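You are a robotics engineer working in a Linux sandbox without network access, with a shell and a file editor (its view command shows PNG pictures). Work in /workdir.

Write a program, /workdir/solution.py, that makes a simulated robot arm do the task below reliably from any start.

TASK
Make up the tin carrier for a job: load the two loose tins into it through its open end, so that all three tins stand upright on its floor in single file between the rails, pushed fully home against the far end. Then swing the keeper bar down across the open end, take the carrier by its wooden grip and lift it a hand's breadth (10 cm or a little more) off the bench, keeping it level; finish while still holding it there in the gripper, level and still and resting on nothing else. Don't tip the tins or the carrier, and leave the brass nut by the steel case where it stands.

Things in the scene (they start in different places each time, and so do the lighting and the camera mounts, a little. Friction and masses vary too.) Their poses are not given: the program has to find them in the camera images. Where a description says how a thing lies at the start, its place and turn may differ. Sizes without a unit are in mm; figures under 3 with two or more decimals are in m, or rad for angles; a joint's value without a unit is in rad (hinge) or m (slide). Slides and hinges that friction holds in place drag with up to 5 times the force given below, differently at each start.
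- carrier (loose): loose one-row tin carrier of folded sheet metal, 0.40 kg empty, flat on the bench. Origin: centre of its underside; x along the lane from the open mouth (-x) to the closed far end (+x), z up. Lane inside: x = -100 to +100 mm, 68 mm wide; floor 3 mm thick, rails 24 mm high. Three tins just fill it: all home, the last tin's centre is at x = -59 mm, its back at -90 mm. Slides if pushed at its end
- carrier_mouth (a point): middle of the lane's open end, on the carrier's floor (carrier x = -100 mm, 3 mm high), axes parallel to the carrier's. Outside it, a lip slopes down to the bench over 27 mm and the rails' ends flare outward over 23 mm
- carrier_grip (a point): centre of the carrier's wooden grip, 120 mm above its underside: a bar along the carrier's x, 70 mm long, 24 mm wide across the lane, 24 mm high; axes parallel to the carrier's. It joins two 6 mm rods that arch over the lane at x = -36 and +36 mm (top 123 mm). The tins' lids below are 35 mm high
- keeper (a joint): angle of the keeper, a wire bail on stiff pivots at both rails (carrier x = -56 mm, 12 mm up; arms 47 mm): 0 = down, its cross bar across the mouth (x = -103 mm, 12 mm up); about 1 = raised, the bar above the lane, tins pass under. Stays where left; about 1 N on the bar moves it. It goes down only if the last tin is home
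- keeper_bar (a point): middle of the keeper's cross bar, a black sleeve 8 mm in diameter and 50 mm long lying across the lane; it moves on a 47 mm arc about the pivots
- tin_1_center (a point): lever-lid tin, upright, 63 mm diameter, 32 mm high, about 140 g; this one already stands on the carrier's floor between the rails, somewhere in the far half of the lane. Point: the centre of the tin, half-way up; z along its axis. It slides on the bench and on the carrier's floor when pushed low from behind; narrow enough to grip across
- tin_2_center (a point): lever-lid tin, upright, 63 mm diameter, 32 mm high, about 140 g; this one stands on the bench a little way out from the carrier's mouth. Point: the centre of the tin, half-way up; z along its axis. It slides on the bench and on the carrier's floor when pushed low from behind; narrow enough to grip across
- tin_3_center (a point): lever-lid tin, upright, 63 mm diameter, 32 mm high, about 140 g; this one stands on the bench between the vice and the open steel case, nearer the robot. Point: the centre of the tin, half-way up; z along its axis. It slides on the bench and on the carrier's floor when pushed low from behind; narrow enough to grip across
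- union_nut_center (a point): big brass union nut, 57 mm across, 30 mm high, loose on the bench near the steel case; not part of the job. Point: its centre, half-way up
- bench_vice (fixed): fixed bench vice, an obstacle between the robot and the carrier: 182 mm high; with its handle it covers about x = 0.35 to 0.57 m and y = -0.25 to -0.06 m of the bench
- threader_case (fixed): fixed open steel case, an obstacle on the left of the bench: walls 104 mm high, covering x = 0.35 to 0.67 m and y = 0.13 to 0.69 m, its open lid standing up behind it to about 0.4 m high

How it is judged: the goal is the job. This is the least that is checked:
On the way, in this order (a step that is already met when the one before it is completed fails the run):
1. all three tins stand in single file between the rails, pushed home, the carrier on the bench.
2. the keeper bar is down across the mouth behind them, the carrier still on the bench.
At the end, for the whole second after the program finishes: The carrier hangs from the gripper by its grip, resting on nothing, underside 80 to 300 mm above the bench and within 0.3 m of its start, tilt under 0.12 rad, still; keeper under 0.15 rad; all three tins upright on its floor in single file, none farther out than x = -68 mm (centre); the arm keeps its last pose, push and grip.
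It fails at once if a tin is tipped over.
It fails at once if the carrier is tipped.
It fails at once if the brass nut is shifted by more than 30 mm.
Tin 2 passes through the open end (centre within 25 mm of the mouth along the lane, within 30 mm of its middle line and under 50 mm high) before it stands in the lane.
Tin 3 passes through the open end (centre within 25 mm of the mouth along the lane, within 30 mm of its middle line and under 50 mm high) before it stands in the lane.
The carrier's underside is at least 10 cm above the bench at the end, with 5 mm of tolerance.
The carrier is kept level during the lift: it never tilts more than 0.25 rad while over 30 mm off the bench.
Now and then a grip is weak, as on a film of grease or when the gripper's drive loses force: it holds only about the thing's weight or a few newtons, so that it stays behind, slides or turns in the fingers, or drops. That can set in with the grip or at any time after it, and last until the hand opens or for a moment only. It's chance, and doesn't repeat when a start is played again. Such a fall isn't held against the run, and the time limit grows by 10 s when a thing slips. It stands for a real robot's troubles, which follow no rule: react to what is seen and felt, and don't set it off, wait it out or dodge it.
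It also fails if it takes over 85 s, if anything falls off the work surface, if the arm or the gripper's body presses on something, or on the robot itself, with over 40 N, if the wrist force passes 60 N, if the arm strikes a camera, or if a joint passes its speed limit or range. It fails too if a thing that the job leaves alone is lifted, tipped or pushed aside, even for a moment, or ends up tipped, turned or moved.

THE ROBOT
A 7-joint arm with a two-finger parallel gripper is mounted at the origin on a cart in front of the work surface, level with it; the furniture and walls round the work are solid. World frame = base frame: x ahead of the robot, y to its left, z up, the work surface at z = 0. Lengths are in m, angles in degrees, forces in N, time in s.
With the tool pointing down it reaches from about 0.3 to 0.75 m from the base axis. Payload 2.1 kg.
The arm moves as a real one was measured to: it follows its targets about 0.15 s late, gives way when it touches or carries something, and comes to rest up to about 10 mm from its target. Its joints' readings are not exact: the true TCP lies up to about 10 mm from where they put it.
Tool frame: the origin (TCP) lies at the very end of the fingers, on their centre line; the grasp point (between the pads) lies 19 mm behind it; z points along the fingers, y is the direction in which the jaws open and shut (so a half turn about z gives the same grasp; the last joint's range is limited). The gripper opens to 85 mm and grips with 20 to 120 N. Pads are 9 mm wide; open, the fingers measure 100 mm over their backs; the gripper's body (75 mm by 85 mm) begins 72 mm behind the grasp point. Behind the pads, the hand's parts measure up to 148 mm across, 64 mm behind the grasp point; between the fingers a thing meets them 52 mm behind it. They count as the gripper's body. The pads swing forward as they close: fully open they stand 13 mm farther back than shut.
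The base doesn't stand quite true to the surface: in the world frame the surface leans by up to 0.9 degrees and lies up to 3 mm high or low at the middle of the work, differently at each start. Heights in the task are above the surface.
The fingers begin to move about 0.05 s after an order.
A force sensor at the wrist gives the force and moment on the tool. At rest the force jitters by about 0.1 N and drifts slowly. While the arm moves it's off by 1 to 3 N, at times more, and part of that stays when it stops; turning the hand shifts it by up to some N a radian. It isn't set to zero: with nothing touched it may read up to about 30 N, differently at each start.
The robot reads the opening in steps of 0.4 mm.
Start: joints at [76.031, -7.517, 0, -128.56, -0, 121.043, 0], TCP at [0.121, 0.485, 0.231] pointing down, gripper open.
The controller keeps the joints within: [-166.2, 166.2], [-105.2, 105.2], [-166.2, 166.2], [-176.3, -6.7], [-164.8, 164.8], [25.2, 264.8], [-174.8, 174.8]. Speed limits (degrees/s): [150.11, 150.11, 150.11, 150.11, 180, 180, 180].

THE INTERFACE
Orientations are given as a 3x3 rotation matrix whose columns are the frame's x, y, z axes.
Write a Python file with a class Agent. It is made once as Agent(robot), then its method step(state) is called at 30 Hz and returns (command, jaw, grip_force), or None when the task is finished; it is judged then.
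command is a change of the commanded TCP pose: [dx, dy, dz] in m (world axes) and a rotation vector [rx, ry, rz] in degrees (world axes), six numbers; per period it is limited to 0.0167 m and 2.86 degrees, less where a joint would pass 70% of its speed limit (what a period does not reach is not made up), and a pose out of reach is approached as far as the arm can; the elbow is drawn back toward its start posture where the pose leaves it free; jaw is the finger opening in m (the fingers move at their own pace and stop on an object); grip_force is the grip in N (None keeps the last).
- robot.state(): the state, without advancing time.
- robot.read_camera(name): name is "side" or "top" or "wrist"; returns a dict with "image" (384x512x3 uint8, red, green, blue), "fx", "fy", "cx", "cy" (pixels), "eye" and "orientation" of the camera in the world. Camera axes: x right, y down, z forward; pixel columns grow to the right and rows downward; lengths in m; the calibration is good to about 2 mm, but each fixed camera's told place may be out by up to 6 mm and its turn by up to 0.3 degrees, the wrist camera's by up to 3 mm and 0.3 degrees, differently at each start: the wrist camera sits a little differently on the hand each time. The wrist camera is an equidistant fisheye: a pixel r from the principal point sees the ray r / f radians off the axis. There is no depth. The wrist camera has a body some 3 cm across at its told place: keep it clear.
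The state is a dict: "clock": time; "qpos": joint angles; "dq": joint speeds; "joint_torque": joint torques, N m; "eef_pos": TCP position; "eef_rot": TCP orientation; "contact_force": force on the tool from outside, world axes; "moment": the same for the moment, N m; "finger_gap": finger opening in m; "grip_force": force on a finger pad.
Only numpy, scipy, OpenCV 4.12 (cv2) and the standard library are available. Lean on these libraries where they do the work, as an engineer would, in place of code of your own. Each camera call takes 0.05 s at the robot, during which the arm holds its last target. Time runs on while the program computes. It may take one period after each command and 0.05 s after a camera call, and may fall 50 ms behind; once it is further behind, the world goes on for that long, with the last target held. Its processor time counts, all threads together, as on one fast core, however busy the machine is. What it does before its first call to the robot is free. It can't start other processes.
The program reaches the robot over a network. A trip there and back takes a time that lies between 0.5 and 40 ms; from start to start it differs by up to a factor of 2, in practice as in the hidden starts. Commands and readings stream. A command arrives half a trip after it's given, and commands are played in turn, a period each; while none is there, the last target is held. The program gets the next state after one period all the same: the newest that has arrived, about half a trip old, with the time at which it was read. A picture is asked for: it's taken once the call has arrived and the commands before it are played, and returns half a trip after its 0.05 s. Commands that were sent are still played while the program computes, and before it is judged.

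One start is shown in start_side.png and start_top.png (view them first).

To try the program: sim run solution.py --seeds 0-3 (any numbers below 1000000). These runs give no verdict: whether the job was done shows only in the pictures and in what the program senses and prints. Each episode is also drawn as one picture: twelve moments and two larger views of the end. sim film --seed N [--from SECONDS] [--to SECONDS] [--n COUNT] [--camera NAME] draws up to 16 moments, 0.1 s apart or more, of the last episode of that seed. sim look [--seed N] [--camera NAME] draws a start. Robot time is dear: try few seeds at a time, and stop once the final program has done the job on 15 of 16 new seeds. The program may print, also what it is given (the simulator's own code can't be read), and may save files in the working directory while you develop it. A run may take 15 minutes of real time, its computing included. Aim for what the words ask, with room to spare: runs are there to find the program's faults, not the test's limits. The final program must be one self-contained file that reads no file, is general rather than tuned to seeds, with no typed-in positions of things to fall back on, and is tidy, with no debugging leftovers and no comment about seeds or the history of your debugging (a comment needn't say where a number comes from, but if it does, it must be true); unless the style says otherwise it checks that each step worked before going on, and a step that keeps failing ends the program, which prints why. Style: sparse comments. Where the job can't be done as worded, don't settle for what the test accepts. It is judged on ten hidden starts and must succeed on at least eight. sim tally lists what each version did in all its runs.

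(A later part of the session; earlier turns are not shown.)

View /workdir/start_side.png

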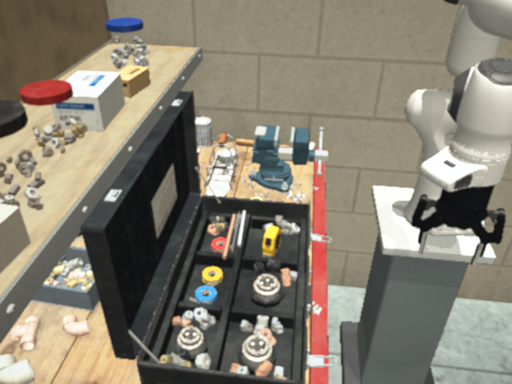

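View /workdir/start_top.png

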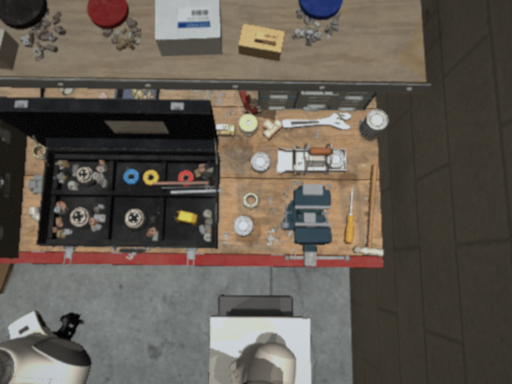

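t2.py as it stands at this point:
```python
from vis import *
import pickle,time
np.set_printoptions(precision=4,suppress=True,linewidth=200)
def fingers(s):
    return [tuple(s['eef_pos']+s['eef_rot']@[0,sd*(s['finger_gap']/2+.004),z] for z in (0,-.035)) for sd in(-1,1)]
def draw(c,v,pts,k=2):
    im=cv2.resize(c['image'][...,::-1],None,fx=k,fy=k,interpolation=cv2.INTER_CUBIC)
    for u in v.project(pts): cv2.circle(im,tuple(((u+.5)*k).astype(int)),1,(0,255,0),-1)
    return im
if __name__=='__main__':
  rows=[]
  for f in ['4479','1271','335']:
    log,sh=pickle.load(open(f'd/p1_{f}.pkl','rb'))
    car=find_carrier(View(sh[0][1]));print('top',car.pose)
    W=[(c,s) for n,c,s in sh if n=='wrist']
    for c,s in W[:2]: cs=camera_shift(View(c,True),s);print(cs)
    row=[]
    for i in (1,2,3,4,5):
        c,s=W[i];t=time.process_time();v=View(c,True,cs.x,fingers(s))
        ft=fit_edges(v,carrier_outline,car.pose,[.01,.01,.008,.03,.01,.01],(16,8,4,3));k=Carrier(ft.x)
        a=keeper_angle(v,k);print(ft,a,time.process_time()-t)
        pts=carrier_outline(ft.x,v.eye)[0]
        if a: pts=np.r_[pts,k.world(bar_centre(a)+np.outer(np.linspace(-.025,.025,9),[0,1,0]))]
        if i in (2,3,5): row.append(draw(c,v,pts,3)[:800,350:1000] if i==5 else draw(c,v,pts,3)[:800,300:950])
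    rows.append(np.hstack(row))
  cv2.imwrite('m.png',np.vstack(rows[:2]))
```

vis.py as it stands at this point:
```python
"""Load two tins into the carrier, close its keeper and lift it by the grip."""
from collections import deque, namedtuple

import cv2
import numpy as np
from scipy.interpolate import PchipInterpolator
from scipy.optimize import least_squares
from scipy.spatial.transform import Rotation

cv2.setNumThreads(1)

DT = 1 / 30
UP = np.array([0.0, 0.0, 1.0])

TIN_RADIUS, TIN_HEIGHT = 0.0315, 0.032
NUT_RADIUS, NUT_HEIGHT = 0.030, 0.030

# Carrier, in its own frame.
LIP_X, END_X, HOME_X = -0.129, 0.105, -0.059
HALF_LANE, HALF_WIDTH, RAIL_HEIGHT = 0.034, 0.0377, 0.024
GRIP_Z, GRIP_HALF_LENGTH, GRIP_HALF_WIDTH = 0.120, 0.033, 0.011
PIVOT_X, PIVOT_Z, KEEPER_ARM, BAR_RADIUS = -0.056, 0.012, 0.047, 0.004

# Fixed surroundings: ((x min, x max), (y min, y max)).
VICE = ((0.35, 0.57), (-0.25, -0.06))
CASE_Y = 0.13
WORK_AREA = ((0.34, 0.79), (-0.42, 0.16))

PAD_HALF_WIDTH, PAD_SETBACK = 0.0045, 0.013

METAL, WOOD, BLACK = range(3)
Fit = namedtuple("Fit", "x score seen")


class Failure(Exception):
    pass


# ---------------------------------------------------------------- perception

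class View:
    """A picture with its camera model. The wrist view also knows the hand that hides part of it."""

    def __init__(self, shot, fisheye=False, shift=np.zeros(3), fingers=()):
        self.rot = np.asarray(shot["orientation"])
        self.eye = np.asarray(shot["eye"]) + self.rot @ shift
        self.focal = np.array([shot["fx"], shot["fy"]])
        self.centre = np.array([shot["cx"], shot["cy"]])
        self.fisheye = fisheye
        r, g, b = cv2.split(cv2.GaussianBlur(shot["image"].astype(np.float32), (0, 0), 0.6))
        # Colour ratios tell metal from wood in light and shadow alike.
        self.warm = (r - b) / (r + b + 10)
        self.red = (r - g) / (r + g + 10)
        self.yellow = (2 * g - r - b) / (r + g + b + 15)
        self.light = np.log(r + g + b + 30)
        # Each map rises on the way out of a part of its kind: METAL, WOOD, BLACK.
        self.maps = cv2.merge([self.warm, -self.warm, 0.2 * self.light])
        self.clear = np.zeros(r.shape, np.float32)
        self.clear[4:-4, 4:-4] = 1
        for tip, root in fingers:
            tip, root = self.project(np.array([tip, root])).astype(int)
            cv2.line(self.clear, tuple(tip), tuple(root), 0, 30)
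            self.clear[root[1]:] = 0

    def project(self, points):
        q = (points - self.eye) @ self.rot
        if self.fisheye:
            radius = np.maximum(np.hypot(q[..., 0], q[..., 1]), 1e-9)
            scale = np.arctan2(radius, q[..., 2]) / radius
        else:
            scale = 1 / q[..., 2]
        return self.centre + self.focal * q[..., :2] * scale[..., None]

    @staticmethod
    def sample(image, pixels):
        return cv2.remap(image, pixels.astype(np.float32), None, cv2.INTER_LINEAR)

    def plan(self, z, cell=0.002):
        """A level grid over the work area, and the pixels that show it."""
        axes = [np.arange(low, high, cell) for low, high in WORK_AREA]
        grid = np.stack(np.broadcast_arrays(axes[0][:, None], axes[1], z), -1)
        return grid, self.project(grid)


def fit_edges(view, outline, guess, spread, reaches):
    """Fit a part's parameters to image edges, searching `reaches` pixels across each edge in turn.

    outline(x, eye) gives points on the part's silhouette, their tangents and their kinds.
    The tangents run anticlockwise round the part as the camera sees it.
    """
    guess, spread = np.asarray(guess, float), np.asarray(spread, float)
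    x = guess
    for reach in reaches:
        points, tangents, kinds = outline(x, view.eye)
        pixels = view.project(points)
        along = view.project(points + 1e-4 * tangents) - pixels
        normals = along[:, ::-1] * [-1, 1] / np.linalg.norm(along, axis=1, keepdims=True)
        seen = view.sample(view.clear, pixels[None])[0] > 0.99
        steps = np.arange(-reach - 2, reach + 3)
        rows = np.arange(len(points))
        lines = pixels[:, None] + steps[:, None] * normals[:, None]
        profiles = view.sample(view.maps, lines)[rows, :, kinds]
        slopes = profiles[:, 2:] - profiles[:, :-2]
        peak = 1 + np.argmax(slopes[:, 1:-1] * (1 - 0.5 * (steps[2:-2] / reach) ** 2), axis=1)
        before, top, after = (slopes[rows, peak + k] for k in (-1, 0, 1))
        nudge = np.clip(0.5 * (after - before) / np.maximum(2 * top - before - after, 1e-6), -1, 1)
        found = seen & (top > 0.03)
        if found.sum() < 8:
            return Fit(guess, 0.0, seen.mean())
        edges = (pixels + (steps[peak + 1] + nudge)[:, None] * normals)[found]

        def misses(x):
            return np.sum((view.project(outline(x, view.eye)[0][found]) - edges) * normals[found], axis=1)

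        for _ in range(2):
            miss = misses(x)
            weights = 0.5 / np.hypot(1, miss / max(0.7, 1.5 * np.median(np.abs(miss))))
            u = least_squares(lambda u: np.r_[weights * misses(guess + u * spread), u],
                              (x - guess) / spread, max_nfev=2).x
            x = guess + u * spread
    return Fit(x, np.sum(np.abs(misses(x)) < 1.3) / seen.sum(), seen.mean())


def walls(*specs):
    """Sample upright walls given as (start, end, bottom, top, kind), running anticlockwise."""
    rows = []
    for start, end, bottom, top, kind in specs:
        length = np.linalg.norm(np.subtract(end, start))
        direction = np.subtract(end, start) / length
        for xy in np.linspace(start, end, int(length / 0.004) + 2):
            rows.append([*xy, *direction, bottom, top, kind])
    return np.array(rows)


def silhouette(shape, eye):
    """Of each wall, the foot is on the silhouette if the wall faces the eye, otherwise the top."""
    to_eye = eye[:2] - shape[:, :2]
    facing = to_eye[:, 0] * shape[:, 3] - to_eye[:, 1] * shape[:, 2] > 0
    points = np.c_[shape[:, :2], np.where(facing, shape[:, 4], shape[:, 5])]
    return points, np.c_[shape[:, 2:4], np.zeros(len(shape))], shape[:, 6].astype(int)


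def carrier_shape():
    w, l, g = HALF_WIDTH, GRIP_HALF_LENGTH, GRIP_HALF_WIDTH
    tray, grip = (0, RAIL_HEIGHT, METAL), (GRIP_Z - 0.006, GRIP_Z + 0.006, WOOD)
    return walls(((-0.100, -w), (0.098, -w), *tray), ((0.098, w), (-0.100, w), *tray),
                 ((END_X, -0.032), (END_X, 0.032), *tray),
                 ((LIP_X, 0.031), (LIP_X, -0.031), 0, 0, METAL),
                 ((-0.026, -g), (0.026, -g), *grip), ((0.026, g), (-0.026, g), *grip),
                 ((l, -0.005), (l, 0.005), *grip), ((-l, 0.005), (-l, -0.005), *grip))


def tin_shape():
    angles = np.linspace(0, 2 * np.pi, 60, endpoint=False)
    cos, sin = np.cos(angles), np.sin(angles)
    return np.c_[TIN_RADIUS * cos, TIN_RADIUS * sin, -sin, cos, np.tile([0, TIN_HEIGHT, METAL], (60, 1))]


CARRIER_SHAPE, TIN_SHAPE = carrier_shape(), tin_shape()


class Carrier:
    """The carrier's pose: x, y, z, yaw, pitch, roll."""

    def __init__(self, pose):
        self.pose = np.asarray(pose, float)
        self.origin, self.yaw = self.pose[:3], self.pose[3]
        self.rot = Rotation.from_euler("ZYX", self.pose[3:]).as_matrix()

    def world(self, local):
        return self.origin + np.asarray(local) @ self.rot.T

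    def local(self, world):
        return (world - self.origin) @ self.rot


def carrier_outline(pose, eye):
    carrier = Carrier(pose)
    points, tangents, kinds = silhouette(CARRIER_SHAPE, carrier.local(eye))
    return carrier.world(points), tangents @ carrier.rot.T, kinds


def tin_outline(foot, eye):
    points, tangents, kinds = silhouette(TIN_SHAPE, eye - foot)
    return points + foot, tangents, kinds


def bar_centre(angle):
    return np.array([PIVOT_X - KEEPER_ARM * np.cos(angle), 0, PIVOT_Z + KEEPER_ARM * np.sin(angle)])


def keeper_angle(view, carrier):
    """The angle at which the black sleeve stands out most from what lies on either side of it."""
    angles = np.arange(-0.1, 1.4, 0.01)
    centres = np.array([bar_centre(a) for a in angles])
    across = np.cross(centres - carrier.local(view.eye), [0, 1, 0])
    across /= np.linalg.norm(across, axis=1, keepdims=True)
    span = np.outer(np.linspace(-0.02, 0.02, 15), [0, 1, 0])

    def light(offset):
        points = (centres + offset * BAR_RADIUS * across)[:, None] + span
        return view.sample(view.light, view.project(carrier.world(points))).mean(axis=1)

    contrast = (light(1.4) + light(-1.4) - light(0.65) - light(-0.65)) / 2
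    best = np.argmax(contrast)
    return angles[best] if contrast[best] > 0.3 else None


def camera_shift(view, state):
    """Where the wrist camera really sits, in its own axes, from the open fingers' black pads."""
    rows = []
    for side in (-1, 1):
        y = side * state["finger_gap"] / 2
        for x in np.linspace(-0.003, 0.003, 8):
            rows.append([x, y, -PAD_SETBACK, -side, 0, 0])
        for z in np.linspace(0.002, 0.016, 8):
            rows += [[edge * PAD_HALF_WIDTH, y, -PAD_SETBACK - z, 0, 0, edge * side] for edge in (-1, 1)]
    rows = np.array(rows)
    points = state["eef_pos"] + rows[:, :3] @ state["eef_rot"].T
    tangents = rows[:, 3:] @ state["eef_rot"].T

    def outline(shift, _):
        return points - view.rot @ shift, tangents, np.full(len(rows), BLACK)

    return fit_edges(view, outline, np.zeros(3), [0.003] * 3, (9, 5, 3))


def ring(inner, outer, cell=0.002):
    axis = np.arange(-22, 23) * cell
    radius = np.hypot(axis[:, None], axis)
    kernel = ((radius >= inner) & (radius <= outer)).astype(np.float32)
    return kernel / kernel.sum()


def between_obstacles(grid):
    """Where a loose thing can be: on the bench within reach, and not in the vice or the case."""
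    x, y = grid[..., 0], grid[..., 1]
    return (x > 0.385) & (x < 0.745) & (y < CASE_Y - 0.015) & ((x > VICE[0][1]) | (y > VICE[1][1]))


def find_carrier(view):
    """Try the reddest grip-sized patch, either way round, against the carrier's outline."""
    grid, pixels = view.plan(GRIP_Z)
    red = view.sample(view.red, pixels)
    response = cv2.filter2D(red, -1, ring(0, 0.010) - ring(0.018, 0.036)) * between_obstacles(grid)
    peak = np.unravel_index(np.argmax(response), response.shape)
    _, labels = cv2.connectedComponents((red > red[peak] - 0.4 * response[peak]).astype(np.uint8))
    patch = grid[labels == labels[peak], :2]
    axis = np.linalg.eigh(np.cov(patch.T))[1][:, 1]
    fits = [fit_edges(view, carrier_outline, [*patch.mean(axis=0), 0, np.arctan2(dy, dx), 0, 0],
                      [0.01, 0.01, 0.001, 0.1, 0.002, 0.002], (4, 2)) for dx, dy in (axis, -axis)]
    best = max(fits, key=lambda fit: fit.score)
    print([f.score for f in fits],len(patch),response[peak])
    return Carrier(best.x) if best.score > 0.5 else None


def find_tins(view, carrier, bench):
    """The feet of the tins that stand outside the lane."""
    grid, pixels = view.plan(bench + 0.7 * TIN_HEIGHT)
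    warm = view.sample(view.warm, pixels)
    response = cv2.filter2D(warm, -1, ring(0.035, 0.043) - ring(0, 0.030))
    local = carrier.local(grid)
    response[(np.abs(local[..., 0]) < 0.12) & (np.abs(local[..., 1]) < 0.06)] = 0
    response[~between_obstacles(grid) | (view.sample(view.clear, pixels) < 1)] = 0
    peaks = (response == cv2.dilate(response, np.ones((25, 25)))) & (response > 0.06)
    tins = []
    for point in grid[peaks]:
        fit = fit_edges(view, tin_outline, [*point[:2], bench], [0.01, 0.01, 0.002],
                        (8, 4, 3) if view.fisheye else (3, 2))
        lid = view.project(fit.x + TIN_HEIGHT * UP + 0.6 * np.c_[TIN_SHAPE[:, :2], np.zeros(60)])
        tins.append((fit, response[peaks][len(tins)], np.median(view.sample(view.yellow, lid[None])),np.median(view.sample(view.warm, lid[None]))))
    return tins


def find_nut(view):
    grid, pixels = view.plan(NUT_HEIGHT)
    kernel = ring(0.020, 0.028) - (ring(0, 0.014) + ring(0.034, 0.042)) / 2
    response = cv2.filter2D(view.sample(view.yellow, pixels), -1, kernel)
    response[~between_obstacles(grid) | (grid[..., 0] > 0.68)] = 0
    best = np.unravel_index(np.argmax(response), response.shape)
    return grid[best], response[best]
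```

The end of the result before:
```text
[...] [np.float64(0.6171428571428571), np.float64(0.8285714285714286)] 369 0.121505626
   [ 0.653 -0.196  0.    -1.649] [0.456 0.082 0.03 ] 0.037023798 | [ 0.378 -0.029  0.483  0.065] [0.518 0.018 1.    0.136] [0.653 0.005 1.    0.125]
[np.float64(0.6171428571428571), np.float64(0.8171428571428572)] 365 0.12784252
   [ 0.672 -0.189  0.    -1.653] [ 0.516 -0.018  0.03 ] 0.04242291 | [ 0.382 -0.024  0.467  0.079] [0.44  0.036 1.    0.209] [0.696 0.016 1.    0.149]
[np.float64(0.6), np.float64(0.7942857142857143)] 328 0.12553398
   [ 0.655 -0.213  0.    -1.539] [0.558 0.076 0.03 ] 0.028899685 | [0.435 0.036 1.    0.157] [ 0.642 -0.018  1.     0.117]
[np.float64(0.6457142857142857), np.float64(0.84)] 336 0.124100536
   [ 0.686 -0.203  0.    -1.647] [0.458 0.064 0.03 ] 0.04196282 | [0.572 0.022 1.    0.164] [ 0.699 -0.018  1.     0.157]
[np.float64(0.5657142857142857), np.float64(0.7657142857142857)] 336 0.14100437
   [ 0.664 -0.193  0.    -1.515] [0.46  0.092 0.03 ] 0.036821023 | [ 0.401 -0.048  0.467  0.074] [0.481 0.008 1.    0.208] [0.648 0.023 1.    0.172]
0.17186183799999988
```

```bash
cd /workdir; cat > t5.py <<'E'
from t2 import *
log,sh=pickle.load(open('d/p1_4479.pkl','rb'))
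out=[]
for n,c,s in sh[1:]:
    if n=='wrist':continue
    v=View(c);p=s['eef_pos']
    im=cv2.resize(c['image'][...,::-1],None,fx=5,fy=5,interpolation=cv2.INTER_CUBIC)
    if n=='top': G=[([x,y,.21],(0,0,255) if x==0 and y==0 else (0,255,0)) for x in np.arange(0,.11,.02) for y in np.arange(0,.11,.02)]
    else: G=[([x,.04,z],(0,255,0) if round(z*100)%10 else (0,0,255)) for x in (0,.04,.08,.1) for z in np.arange(0.1,.31,.02)]
    for g,col in G: cv2.circle(im,tuple(((v.project(p+g)+.5)*5).astype(int)),2,col,-1)
    u=(v.project(p+[0,0,.2])*5).astype(int);u=np.maximum(u,330)
    out.append(im[u[1]-330:u[1]+330,u[0]-330:u[0]+330])
cv2.imwrite('m.png',np.vstack([np.hstack(out[:2]),np.hstack(out[2:4])]))
E
python3 t5.py
```

View /workdir/m.png

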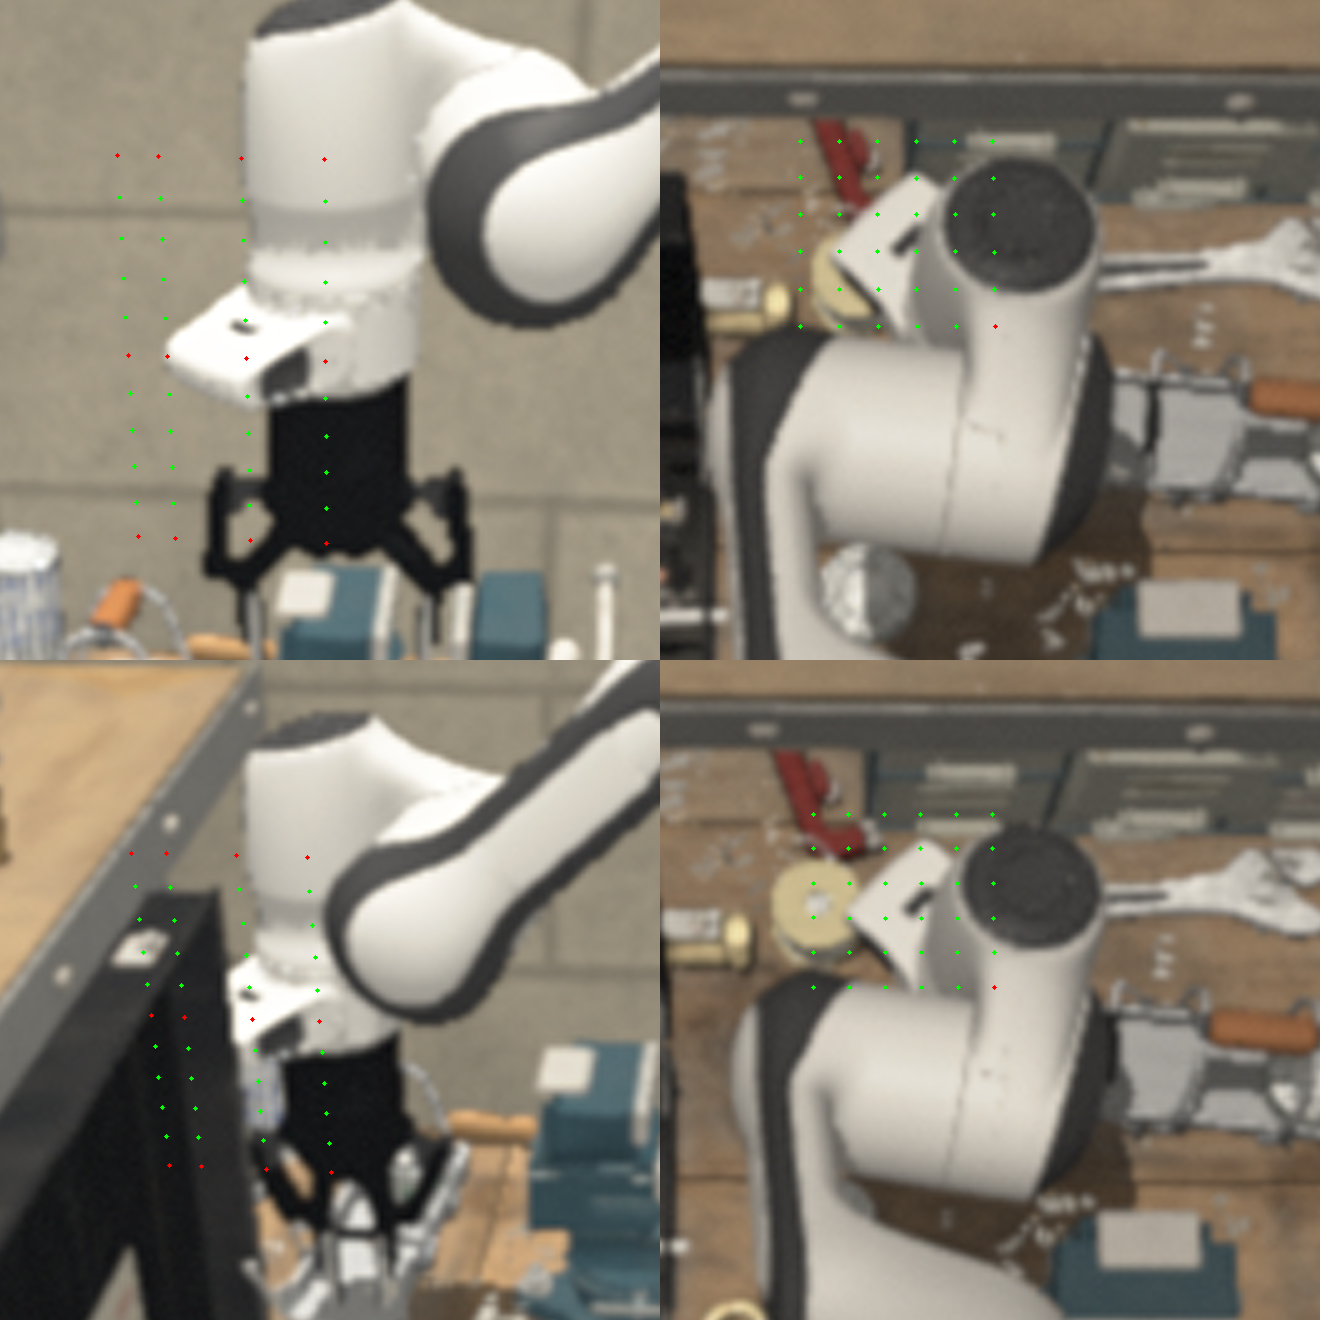

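```bash
cd /workdir; python3 - <<'E'
s=open('vis.py').read()
s=s.replace("from scipy.interpolate import PchipInterpolator\n","from scipy.ndimage import uniform_filter1d\n")
s=s.replace("    print([f.score for f in fits],len(patch),response[peak])\n","")
s=s.replace("return Carrier(best.x) if best.score > 0.5 else None","return Carrier(best.x) if best.score > 0.55 else None")
s=s.replace("WORK_AREA = ((0.34, 0.79), (-0.42, 0.16))","WORK_AREA = ((0.34, 0.79), (-0.36, 0.16))")
s=s.replace("HALF_LANE, HALF_WIDTH, RAIL_HEIGHT = 0.034, 0.0377, 0.024","HALF_WIDTH, RAIL_HEIGHT, FLOOR_Z = 0.0377, 0.024, 0.003")
s=s.replace('''PAD_HALF_WIDTH, PAD_SETBACK = 0.0045, 0.013
''','''PAD_HALF_WIDTH, PAD_SETBACK = 0.0045, 0.013
OPEN, AROUND_TIN, AROUND_GRIP = 0.085, 0.078, 0.055
# Half open, the fingers are a fork that centres the tin it pushes, FORK_REACH ahead of the TCP.
FORK, FORK_REACH = 0.030, 0.032
PUSH_Z, HOVER_Z, STAGE_X = 0.012, 0.050, -0.150
LIFT = 0.122
TRIES = 4
''')
old=s[s.index("def find_tins"):]
new='''def find_tins(view, carrier):
    """The feet of the tins that stand outside the lane."""
    bench = carrier.origin[2]
    grid, pixels = view.plan(bench + 0.7 * TIN_HEIGHT)
    response = cv2.filter2D(view.sample(view.warm, pixels), -1, ring(0.035, 0.043) - ring(0, 0.030))
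    local = carrier.local(grid)
    response[(np.abs(local[..., 0]) < 0.125) & (np.abs(local[..., 1]) < 0.06)] = 0
    response *= between_obstacles(grid) * view.sample(view.clear, pixels)
    peaks = (response == cv2.dilate(response, np.ones((25, 25)))) & (response > 0.07)
    fits = [fit_edges(view, tin_outline, [*point[:2], bench], [0.01, 0.01, 0.002],
                      (8, 4, 3) if view.fisheye else (3, 2)) for point in grid[peaks]]
    return [fit.x for fit in fits if fit.score > 0.7 and fit.seen > 0.5]


def find_nut(view):
    grid, pixels = view.plan(NUT_HEIGHT)
    kernel = ring(0.020, 0.028) - (ring(0, 0.014) + ring(0.034, 0.042)) / 2
    response = cv2.filter2D(view.sample(view.yellow, pixels), -1, kernel)
    response *= between_obstacles(grid) & (grid[..., 0] < VICE[0][1] + 0.06)
    best = np.unravel_index(np.argmax(response), response.shape)
    return grid[best] if response[best] > 0.01 else None


# -------------------------------------------------------------------- motion

def heading(yaw):
    return np.array([np.cos(yaw), np.sin(yaw), 0.0])


def pose(point, yaw, lean=0.0):
    """A hand pose: the camera rides on the side `yaw` points to, and the hand's top leans that way."""
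    return np.array([*point, yaw, lean])


def tool_rotation(yaw, lean):
    return Rotation.from_euler("ZY", [yaw, np.pi + lean])


class Arm:
    """Motions are generators that yield one command per period."""

    RAMP = 15  # periods; about one swing of the arm's ringing, so the ramps hardly excite it
    LAG = 6

    def __init__(self, state):
        self.state = state
        self.sent_point = np.array(state["eef_pos"])
        self.sent_rotation = Rotation.from_matrix(state["eef_rot"])
        self.pose = pose(self.sent_point, np.arctan2(*-state["eef_rot"][1::-1, 0]))
        self.trim = np.zeros(3)
        self.trimming = True
        self.targets = deque([self.sent_point] * self.LAG, self.LAG)
        self.forces = deque([state["contact_force"]] * 8, 8)
        self.rest_force = self.force()
        self.jaw, self.grip_force = OPEN, 40.0

    @property
    def point(self):
        return self.state["eef_pos"]

    @property
    def gap(self):
        return self.state["finger_gap"]

    def force(self, periods=3):
        return np.mean(list(self.forces)[-periods:], axis=0)

    def tick(self):
        # The integral term takes out the offset that joint friction and load leave.
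        if self.trimming:
            error = np.clip(self.targets[0] - self.point, -0.005, 0.005)
            self.trim = np.clip(self.trim + 2.2 * DT * error, -0.015, 0.015)
        self.targets.append(self.pose[:3].copy())
        point, rotation = self.pose[:3] + self.trim, tool_rotation(*self.pose[3:])
        command = np.r_[point - self.sent_point, (rotation * self.sent_rotation.inv()).as_rotvec(degrees=True)]
        self.sent_point, self.sent_rotation = point, rotation
        yield command, self.jaw, self.grip_force
        self.forces.append(self.state["contact_force"])
        if np.linalg.norm(self.force() - self.rest_force) > 32:
            raise Failure("the hand pressed hard on something")

    def wait(self, seconds):
        for _ in range(round(seconds / DT)):
            yield from self.tick()

    def settle(self, tolerance=0.0015, timeout=1.2):
        calm = 0
        for _ in range(round(timeout / DT)):
            yield from self.tick()
            calm = calm + 1 if np.linalg.norm(self.pose[:3] - self.point) < tolerance else 0
            if calm >= 5:
                return

    def move(self, *waypoints, speed=0.18, until=lambda: False):
        """Pass through the poses, rounding the corners. True if `until` cut the move short."""
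        path = np.array([self.pose, *waypoints])
        steps = np.diff(path, axis=0)
        periods = np.maximum(np.linalg.norm(steps[:, :3], axis=1) / speed,
                             np.linalg.norm(steps[:, 3:], axis=1) / 0.8) / DT
        knots = np.r_[0, np.cumsum(periods + 1e-6)]
        ticks = np.arange(-(self.RAMP // 2), knots[-1] + self.RAMP // 2 + 1)
        samples = np.column_stack([np.interp(ticks, knots, column) for column in path.T])
        for self.pose in uniform_filter1d(samples, self.RAMP, axis=0, mode="nearest"):
            yield from self.tick()
            if until():
                return True
        return False

    def shifted(self, offset):
        return self.pose + [*offset, 0, 0]

    def relax(self):
        """Take the height at which the hand was stopped as its target."""
        self.pose = self.shifted((self.point[2] - self.pose[2]) * UP)
        self.targets.extend([self.pose[:3].copy()] * self.LAG)

    def touch_down(self, depth, speed=0.02, force=3.0):
        """Sink by up to `depth` until something resists. True if it did."""
        free = self.force(8)[2]
        touched = yield from self.move(self.shifted(-depth * UP), speed=speed,
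                                       until=lambda: self.force(2)[2] - free > force)
        if touched:
            self.relax()
        return touched

    def fingers(self, gap, force=40.0):
        """Open or close, and wait until the fingers have stopped."""
        self.jaw, self.grip_force = gap, force
        gaps = deque(maxlen=5)
        yield from self.wait(0.1)
        for _ in range(45):
            yield from self.tick()
            gaps.append(self.gap)
            if abs(self.gap - gap) < 0.001 or (len(gaps) == 5 and np.ptp(gaps) < 0.0005):
                return


def pushing_lean(point):
    """Fingertips first to clear the keeper, but leaning away from the case where it is near."""
    return np.clip((point[1] + 0.092 - CASE_Y) / 0.19, -0.28, 0.45)


def grasp_pose(tin, nut, yaw):
    """A grasp across the tin that keeps the fingers off the nut and the hand between case and vice."""
    lean = np.clip(4 * (tin[1] - (CASE_Y + VICE[1][1]) / 2), -0.2, 0.17)

    def merit(turn):
        side = heading(yaw + turn + np.pi / 2)
        nut_gap = min(np.linalg.norm((tin + s * 0.045 * side - nut)[:2]) for s in (-1, 1)) - NUT_RADIUS - 0.008
        across = abs(side[1])
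        case_gap = CASE_Y - tin[1] + 0.08 * lean - max(0.04, 0.074 * across + 0.018 * np.sqrt(1 - across ** 2))
        return min(nut_gap, case_gap, 0.018) - 0.002 * abs(turn)

    return pose(tin + 0.006 * UP, yaw + max(np.linspace(-0.8, 0.8, 17), key=merit), lean)


# ---------------------------------------------------------------------- task

class Agent:
    def __init__(self, robot):
        self.robot = robot
        self.arm = self.script = self.carrier = self.nut = self.bench = None
        self.shift = np.zeros(3)

    def step(self, state):
        if self.arm is None:
            self.arm, self.script = Arm(state), self.job()
        self.arm.state = state
        try:
            return next(self.script, None)
        except Failure as failure:
            print(f"Stopped at {state['clock']:.1f} s: {failure}.")
            return None

    def report(self, text):
        print(f"{self.arm.state['clock']:5.1f} s  {text}")

    def job(self):
        arm = self.arm
        near, far = yield from self.survey()
        arm.jaw = FORK
        lane = self.carrier.world([-0.17, 0, 0.09])
        lane[0], lane[1] = min(lane[0], 0.665), min(lane[1], 0.02)
        yield from arm.move(pose([0.50, 0.03, 0.20], self.carrier.yaw), pose(lane, self.carrier.yaw), speed=0.33)
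        view = yield from self.look()
        self.locate_carrier(view, 0.012)
        yield from self.load(self.locate_tin(view, near), HOME_X - 0.008)
        yield from self.load(far, HOME_X + 0.006)
        self.report("three tins home")
        yield from self.close_keeper()
        for _ in range(TRIES):
            if (yield from self.lift()):
                self.report("carrier lifted and held")
                return
        raise Failure("the carrier kept slipping from the grip")

    def survey(self):
        """Calibrate the wrist camera and find everything from above. Returns the loose tins, nearest first."""
        for _ in range(TRIES):
            pads = camera_shift(View(self.robot.read_camera("wrist"), True), self.arm.state)
            view = View(self.robot.read_camera("top"))
            self.shift, self.carrier, self.nut = pads.x, find_carrier(view), find_nut(view)
            tins = find_tins(view, self.carrier) if self.carrier else []
            if pads.score > 0.5 and len(tins) == 2 and self.nut is not None:
                return sorted(tins, key=lambda tin: abs(self.carrier.local(tin)[1]))
            yield from self.arm.wait(0.2)
        raise Failure("could not see the finger pads, the carrier, two loose tins and the nut")

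    def look(self, pause=0.35):
        yield from self.arm.wait(pause)
        state = self.arm.state
        fingers = [[state["eef_pos"] + state["eef_rot"] @ [0, side * (self.arm.gap / 2 + 0.004), z]
                    for z in (0, -0.04)] for side in (-1, 1)]
        shot = self.robot.read_camera("wrist")
        return View(shot, True, self.shift, fingers)

    def locate_carrier(self, view, doubt=0.006):
        """Refine the pose of the carrier on the bench; it may be out by about `doubt`."""
        guess = np.r_[self.carrier.pose[:4], 0, 0]
        if self.bench is not None:
            guess[2] = self.bench
        spread = [doubt, doubt, 0.008 if self.bench is None else 0.002, 0.03, 0.006, 0.006]
        for scale in (1, 2):
            fit = fit_edges(view, carrier_outline, guess, spread, (round(1800 * doubt * scale), 8, 4, 3))
            if fit.score > 0.5:
                self.carrier = Carrier(fit.x)
                return
        raise Failure("lost sight of the carrier")

    def locate_tin(self, view, near):
        tins = find_tins(view, self.carrier)
        tin = min(tins, key=lambda tin: np.linalg.norm(tin - near), default=None)
        return tin if tin is not None and np.linalg.norm(tin - near) < 0.06 else None

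    def look_at_mouth(self):
        yield from self.arm.move(self.arm.shifted(-0.035 * heading(self.carrier.yaw) + 0.02 * UP),
                                 self.viewpoint(-0.135, 0.075), speed=0.12)
        view = yield from self.look()
        self.locate_carrier(view)
        return view

    def viewpoint(self, x, z):
        """A pose over the lane, kept out from under the shelf."""
        point = self.carrier.world([x, 0, z])
        point[0] = min(point[0], 0.675)
        return pose(point, self.carrier.yaw)

    def search(self):
        """Look over the bench for a tin that is not where it was thought to be."""
        arm = self.arm
        arm.jaw = OPEN
        last = arm.point.copy()
        yield from arm.move(arm.shifted(max(0.09 - arm.pose[2], 0) * UP))
        for x in sorted((0.48, 0.63), key=lambda x: abs(x - last[0])):
            yield from arm.move(pose([x, 0.02, 0.16], self.carrier.yaw))
            tins = find_tins((yield from self.look()), self.carrier)
            if tins:
                return min(tins, key=lambda tin: np.linalg.norm(tin - last))
        raise Failure("lost sight of a tin")

    def load(self, tin, goal):
        for _ in range(TRIES + 1):
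            if tin is None:
                tin = yield from self.search()
            x, y, _ = self.carrier.local(tin)
            lined_up = x > -0.24 and abs(y) < 0.012 + 0.35 * max(-0.135 - x, 0)
            if not lined_up:
                tin = yield from self.fetch(tin)
                if tin is None:
                    continue
            tin = yield from self.push(tin, goal)
            if tin is not None and self.carrier.local(tin)[0] > min(goal - 0.012, HOME_X) - 0.0:
                self.report(f"tin in the lane at x = {1000 * self.carrier.local(tin)[0]:.1f} mm")
                return
            self.report("the tin did not go in")
        raise Failure("could not load a tin")

    def fetch(self, tin):
        """Carry the tin to the lip. Returns where it stands, or None if it slipped or was not seen."""
        arm, carrier = self.arm, self.carrier
        bench = carrier.origin[2]
        arm.jaw = AROUND_TIN
        above = grasp_pose(tin, self.nut, carrier.yaw)
        above[2] = bench + 0.075
        alley = arm.pose.copy()
        alley[1:3] = np.clip(alley[1], 0.0, 0.02), above[2]
        yield from arm.move(alley, above)
        tin = self.locate_tin((yield from self.look()), tin)
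        if tin is None:
            return None
        grasp = grasp_pose(tin, self.nut, carrier.yaw)
        yield from arm.move(grasp + [0, 0, 0.035, 0, 0], speed=0.1)
        yield from arm.settle(0.0025)
        free = arm.force(8)[2]
        blocked = yield from arm.move(grasp, speed=0.06, until=lambda: arm.force()[2] - free > 7)
        if not blocked:
            yield from arm.settle(0.0025, 0.6)
            yield from arm.fingers(0.0, 50.0)

        def lost():
            return abs(arm.gap - 2 * TIN_RADIUS) > 0.006

        raised = grasp + [0, 0, 0.052, 0, 0]
        stage = pose(carrier.world([STAGE_X, 0, 0.055]), carrier.yaw, grasp[4])
        alley = pose([max(grasp[0], VICE[0][1] + 0.03), np.clip(grasp[1], 0.0, 0.02), raised[2]], *stage[3:])
        route = [alley, stage] if grasp[0] < VICE[0][1] + 0.03 else [stage]
        if (blocked or lost() or (yield from arm.move(raised, speed=0.12, until=lost))
                or (yield from arm.move(*route, speed=0.15, until=lost))):
            self.report("no hold on the tin")
            yield from arm.fingers(AROUND_TIN)
            return None
        yield from arm.move(arm.shifted(-0.033 * UP), speed=0.08)
        yield from arm.settle(0.0025, 0.8)
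        yield from arm.touch_down(0.024)
        yield from arm.fingers(AROUND_TIN)
        yield from arm.move(arm.shifted(0.04 * UP), self.viewpoint(STAGE_X - 0.03, 0.07), speed=0.12)
        view = yield from self.look()
        self.locate_carrier(view)
        return self.locate_tin(view, carrier.world([STAGE_X, 0, 0]))

    def push(self, tin, goal):
        """Push the tin along the lane to `goal`. Returns where it ended up."""
        arm, carrier = self.arm, self.carrier
        ahead = heading(carrier.yaw)

        def fork(point, height):
            return pose([*point[:2], carrier.origin[2] + height], carrier.yaw, pushing_lean(point))

        arm.jaw = FORK
        start = tin - (FORK_REACH + 0.010) * ahead
        start -= TIN_HEIGHT * max(np.tan(pushing_lean(start)), 0) * ahead
        yield from arm.move(fork(start, HOVER_Z), speed=0.12)
        yield from arm.settle(0.003, 0.6)
        yield from arm.move(fork(start, PUSH_Z), speed=0.08)
        yield from arm.settle(0.002, 0.6)
        if self.bench is None:
            if not (yield from arm.touch_down(0.03)):
                raise Failure("did not feel the bench")
            self.bench = arm.point[2] - PAD_HALF_WIDTH * abs(np.sin(arm.pose[4]))
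            self.report(f"bench {self.bench:.4f} seen {carrier.origin[2]:.4f} tin {tin[2]:.4f}")
            self.carrier = carrier = Carrier(np.r_[carrier.origin[:2], self.bench, carrier.pose[3:]])
            yield from arm.move(fork(start, PUSH_Z))

        x, y, _ = carrier.local(tin)
        stations = np.linspace(x, goal, 12)
        offsets = np.interp(stations, [x, max(x + 0.02, -0.135)], [y, 0])
        route = [fork(carrier.world([s - FORK_REACH, o, 0]), PUSH_Z) for s, o in zip(stations, offsets)]
        free = arm.force(8)
        jammed = yield from arm.move(*route, speed=0.055, until=lambda: (free - arm.force()) @ ahead > 14)
        if not jammed:
            yield from arm.settle(0.0015, 0.8)
        reached = arm.point + FORK_REACH * ahead
        self.report(f"pushed, force {(free - arm.force()) @ ahead:.1f} {jammed}")
        view = yield from self.look_at_mouth()
        self.view = view
        return reached

    def close_keeper(self):
        arm = self.arm
        arm.jaw = 0.0
        for _ in range(TRIES):
            carrier = self.carrier
            angle = keeper_angle(self.view, carrier)
            self.report(f"keeper {angle}")
            if angle is None:
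                raise Failure("cannot see the keeper bar")

            # The fingertips press on top of the bar, which rolls forward under them as it swings.
            def on_bar(a, above=0.0):
                return pose(carrier.world(bar_centre(a) + [0.003 * a - 0.0005, 0, BAR_RADIUS + above]), carrier.yaw)

            angle = max(angle, 0.5)
            yield from arm.move(on_bar(angle, 0.015), on_bar(angle, 0.007), speed=0.1)
            yield from arm.settle(0.001)
            free = arm.force(8)[2]
            route = [on_bar(a) for a in np.linspace(angle, 0, 10)] + [on_bar(0, -0.012)]
            pressed = yield from arm.move(*route, speed=0.03, until=lambda: arm.force()[2] - free > 15)
            height = carrier.local(arm.point)[2] - BAR_RADIUS - PIVOT_Z
            self.report(f"keeper pressed {pressed} {carrier.local(arm.point)} {arm.force()[2] - free}")
            arm.relax()
            yield from arm.move(arm.shifted(0.03 * UP), self.viewpoint(-0.135, 0.075), speed=0.12)
            self.view = yield from self.look()
            self.locate_carrier(self.view)
            angle = keeper_angle(self.view, self.carrier)
            self.report(f"keeper {angle}")
            if abs(height) < 0.005 and angle is not None and angle < 0.55:
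                self.report("keeper down")
                return
        raise Failure("the keeper would not go down")

    def lift(self):
        arm = self.arm
        arm.jaw = AROUND_GRIP
        yield from arm.move(self.viewpoint(-0.125, 0.165), self.viewpoint(-0.03, 0.165))
        self.locate_carrier((yield from self.look()))
        carrier = self.carrier
        grasp = pose(carrier.world([0, 0, GRIP_Z - 0.023]), carrier.yaw)
        yield from arm.move(grasp + [0, 0, 0.05, 0, 0], grasp, speed=0.1)
        yield from arm.settle()
        free = arm.force(8)[2]
        arm.trimming = False
        yield from arm.fingers(0.0, 100.0)
        self.locate_carrier((yield from self.look(0.1)))
        self.report(f"gap {arm.gap} {self.carrier.pose} {self.carrier.local(arm.point)}")
        start, p0 = self.carrier, arm.point.copy()
        for rise in (0.025, LIFT, LIFT):
            top = grasp + [0, 0, rise, 0, 0]
            arm.trimming = True
            yield from arm.move(top, speed=0.08)
            view = yield from self.look()
            guess = np.r_[start.origin + arm.point - p0, start.pose[3:]]
            fit = fit_edges(view, carrier_outline, guess, [0.005, 0.005, 0.01, 0.03, 0.05, 0.02], (14, 6, 3, 3))
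            self.report(f"{fit.x - guess} {fit.score} w {free - arm.force(8)[2]} {arm.state['grip_force']} {arm.gap}")
        return True
'''
s=s.replace(old,new)
open('solution.py','w').write(s)
E
cat > devtail.py <<'E'


import pickle as _p
np.set_printoptions(precision=4,suppress=True,linewidth=170)
_A=Agent
class _R:
    def __init__(s,r,a): s.r,s.a=r,a
    def read_camera(s,n):
        c=s.r.read_camera(n);s.a.shots.append((n,c,s.a.arm.state,None if s.a.carrier is None else s.a.carrier.pose,s.a.shift));return c
class Agent(_A):
    def __init__(s,r):
        super().__init__(_R(r,s));s.log=[];s.shots=[]
    def step(s,st):
        try: o=super().step(st)
        except Exception:
            import traceback;print(traceback.format_exc());o=None
        s.log.append(dict(st,ref=s.arm.pose.copy(),trim=s.arm.trim.copy(),car=None if s.carrier is None else s.carrier.pose))
        if o is None:
            k=int(abs(s.log[0]['contact_force'][0])*1000);print('log',k,'shift',s.shift)
            _p.dump((s.log,s.shots),open('d/r_%d.pkl'%k,'wb'))
        return o
E
cat > go.sh <<'E'
cat solution.py devtail.py > dev.py; sim run dev.py --seeds $1
E
python3 -c "
from solution import *
print(tool_rotation(-np.pi/2,0.2).as_matrix().round(2))"; sh go.sh 0
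```

```text
[[-0.    1.   -0.  ]
 [ 0.98  0.    0.2 ]
 [ 0.2   0.   -0.98]]
seed 0: ran (26.78 s)
  peaks (forces smoothed over 0.04 s; joint_speed as a share of its limit): {'wrist_N': 13.63, 'joint_speed': 0.44}
  printed:
      8.0 s  bench 0.0077 seen 0.0085 tin 0.0083
     11.9 s  pushed, force 2.0 False
     13.4 s  tin in the lane at x = -68.9 mm
    Stopped at 25.4 s: lost sight of the carrier.
    log 4479 shift [-0.0016 -0.0011  0.0024]
seed 0 drawn, picture: /workdir/pics/film_25_0.png
1 run
```

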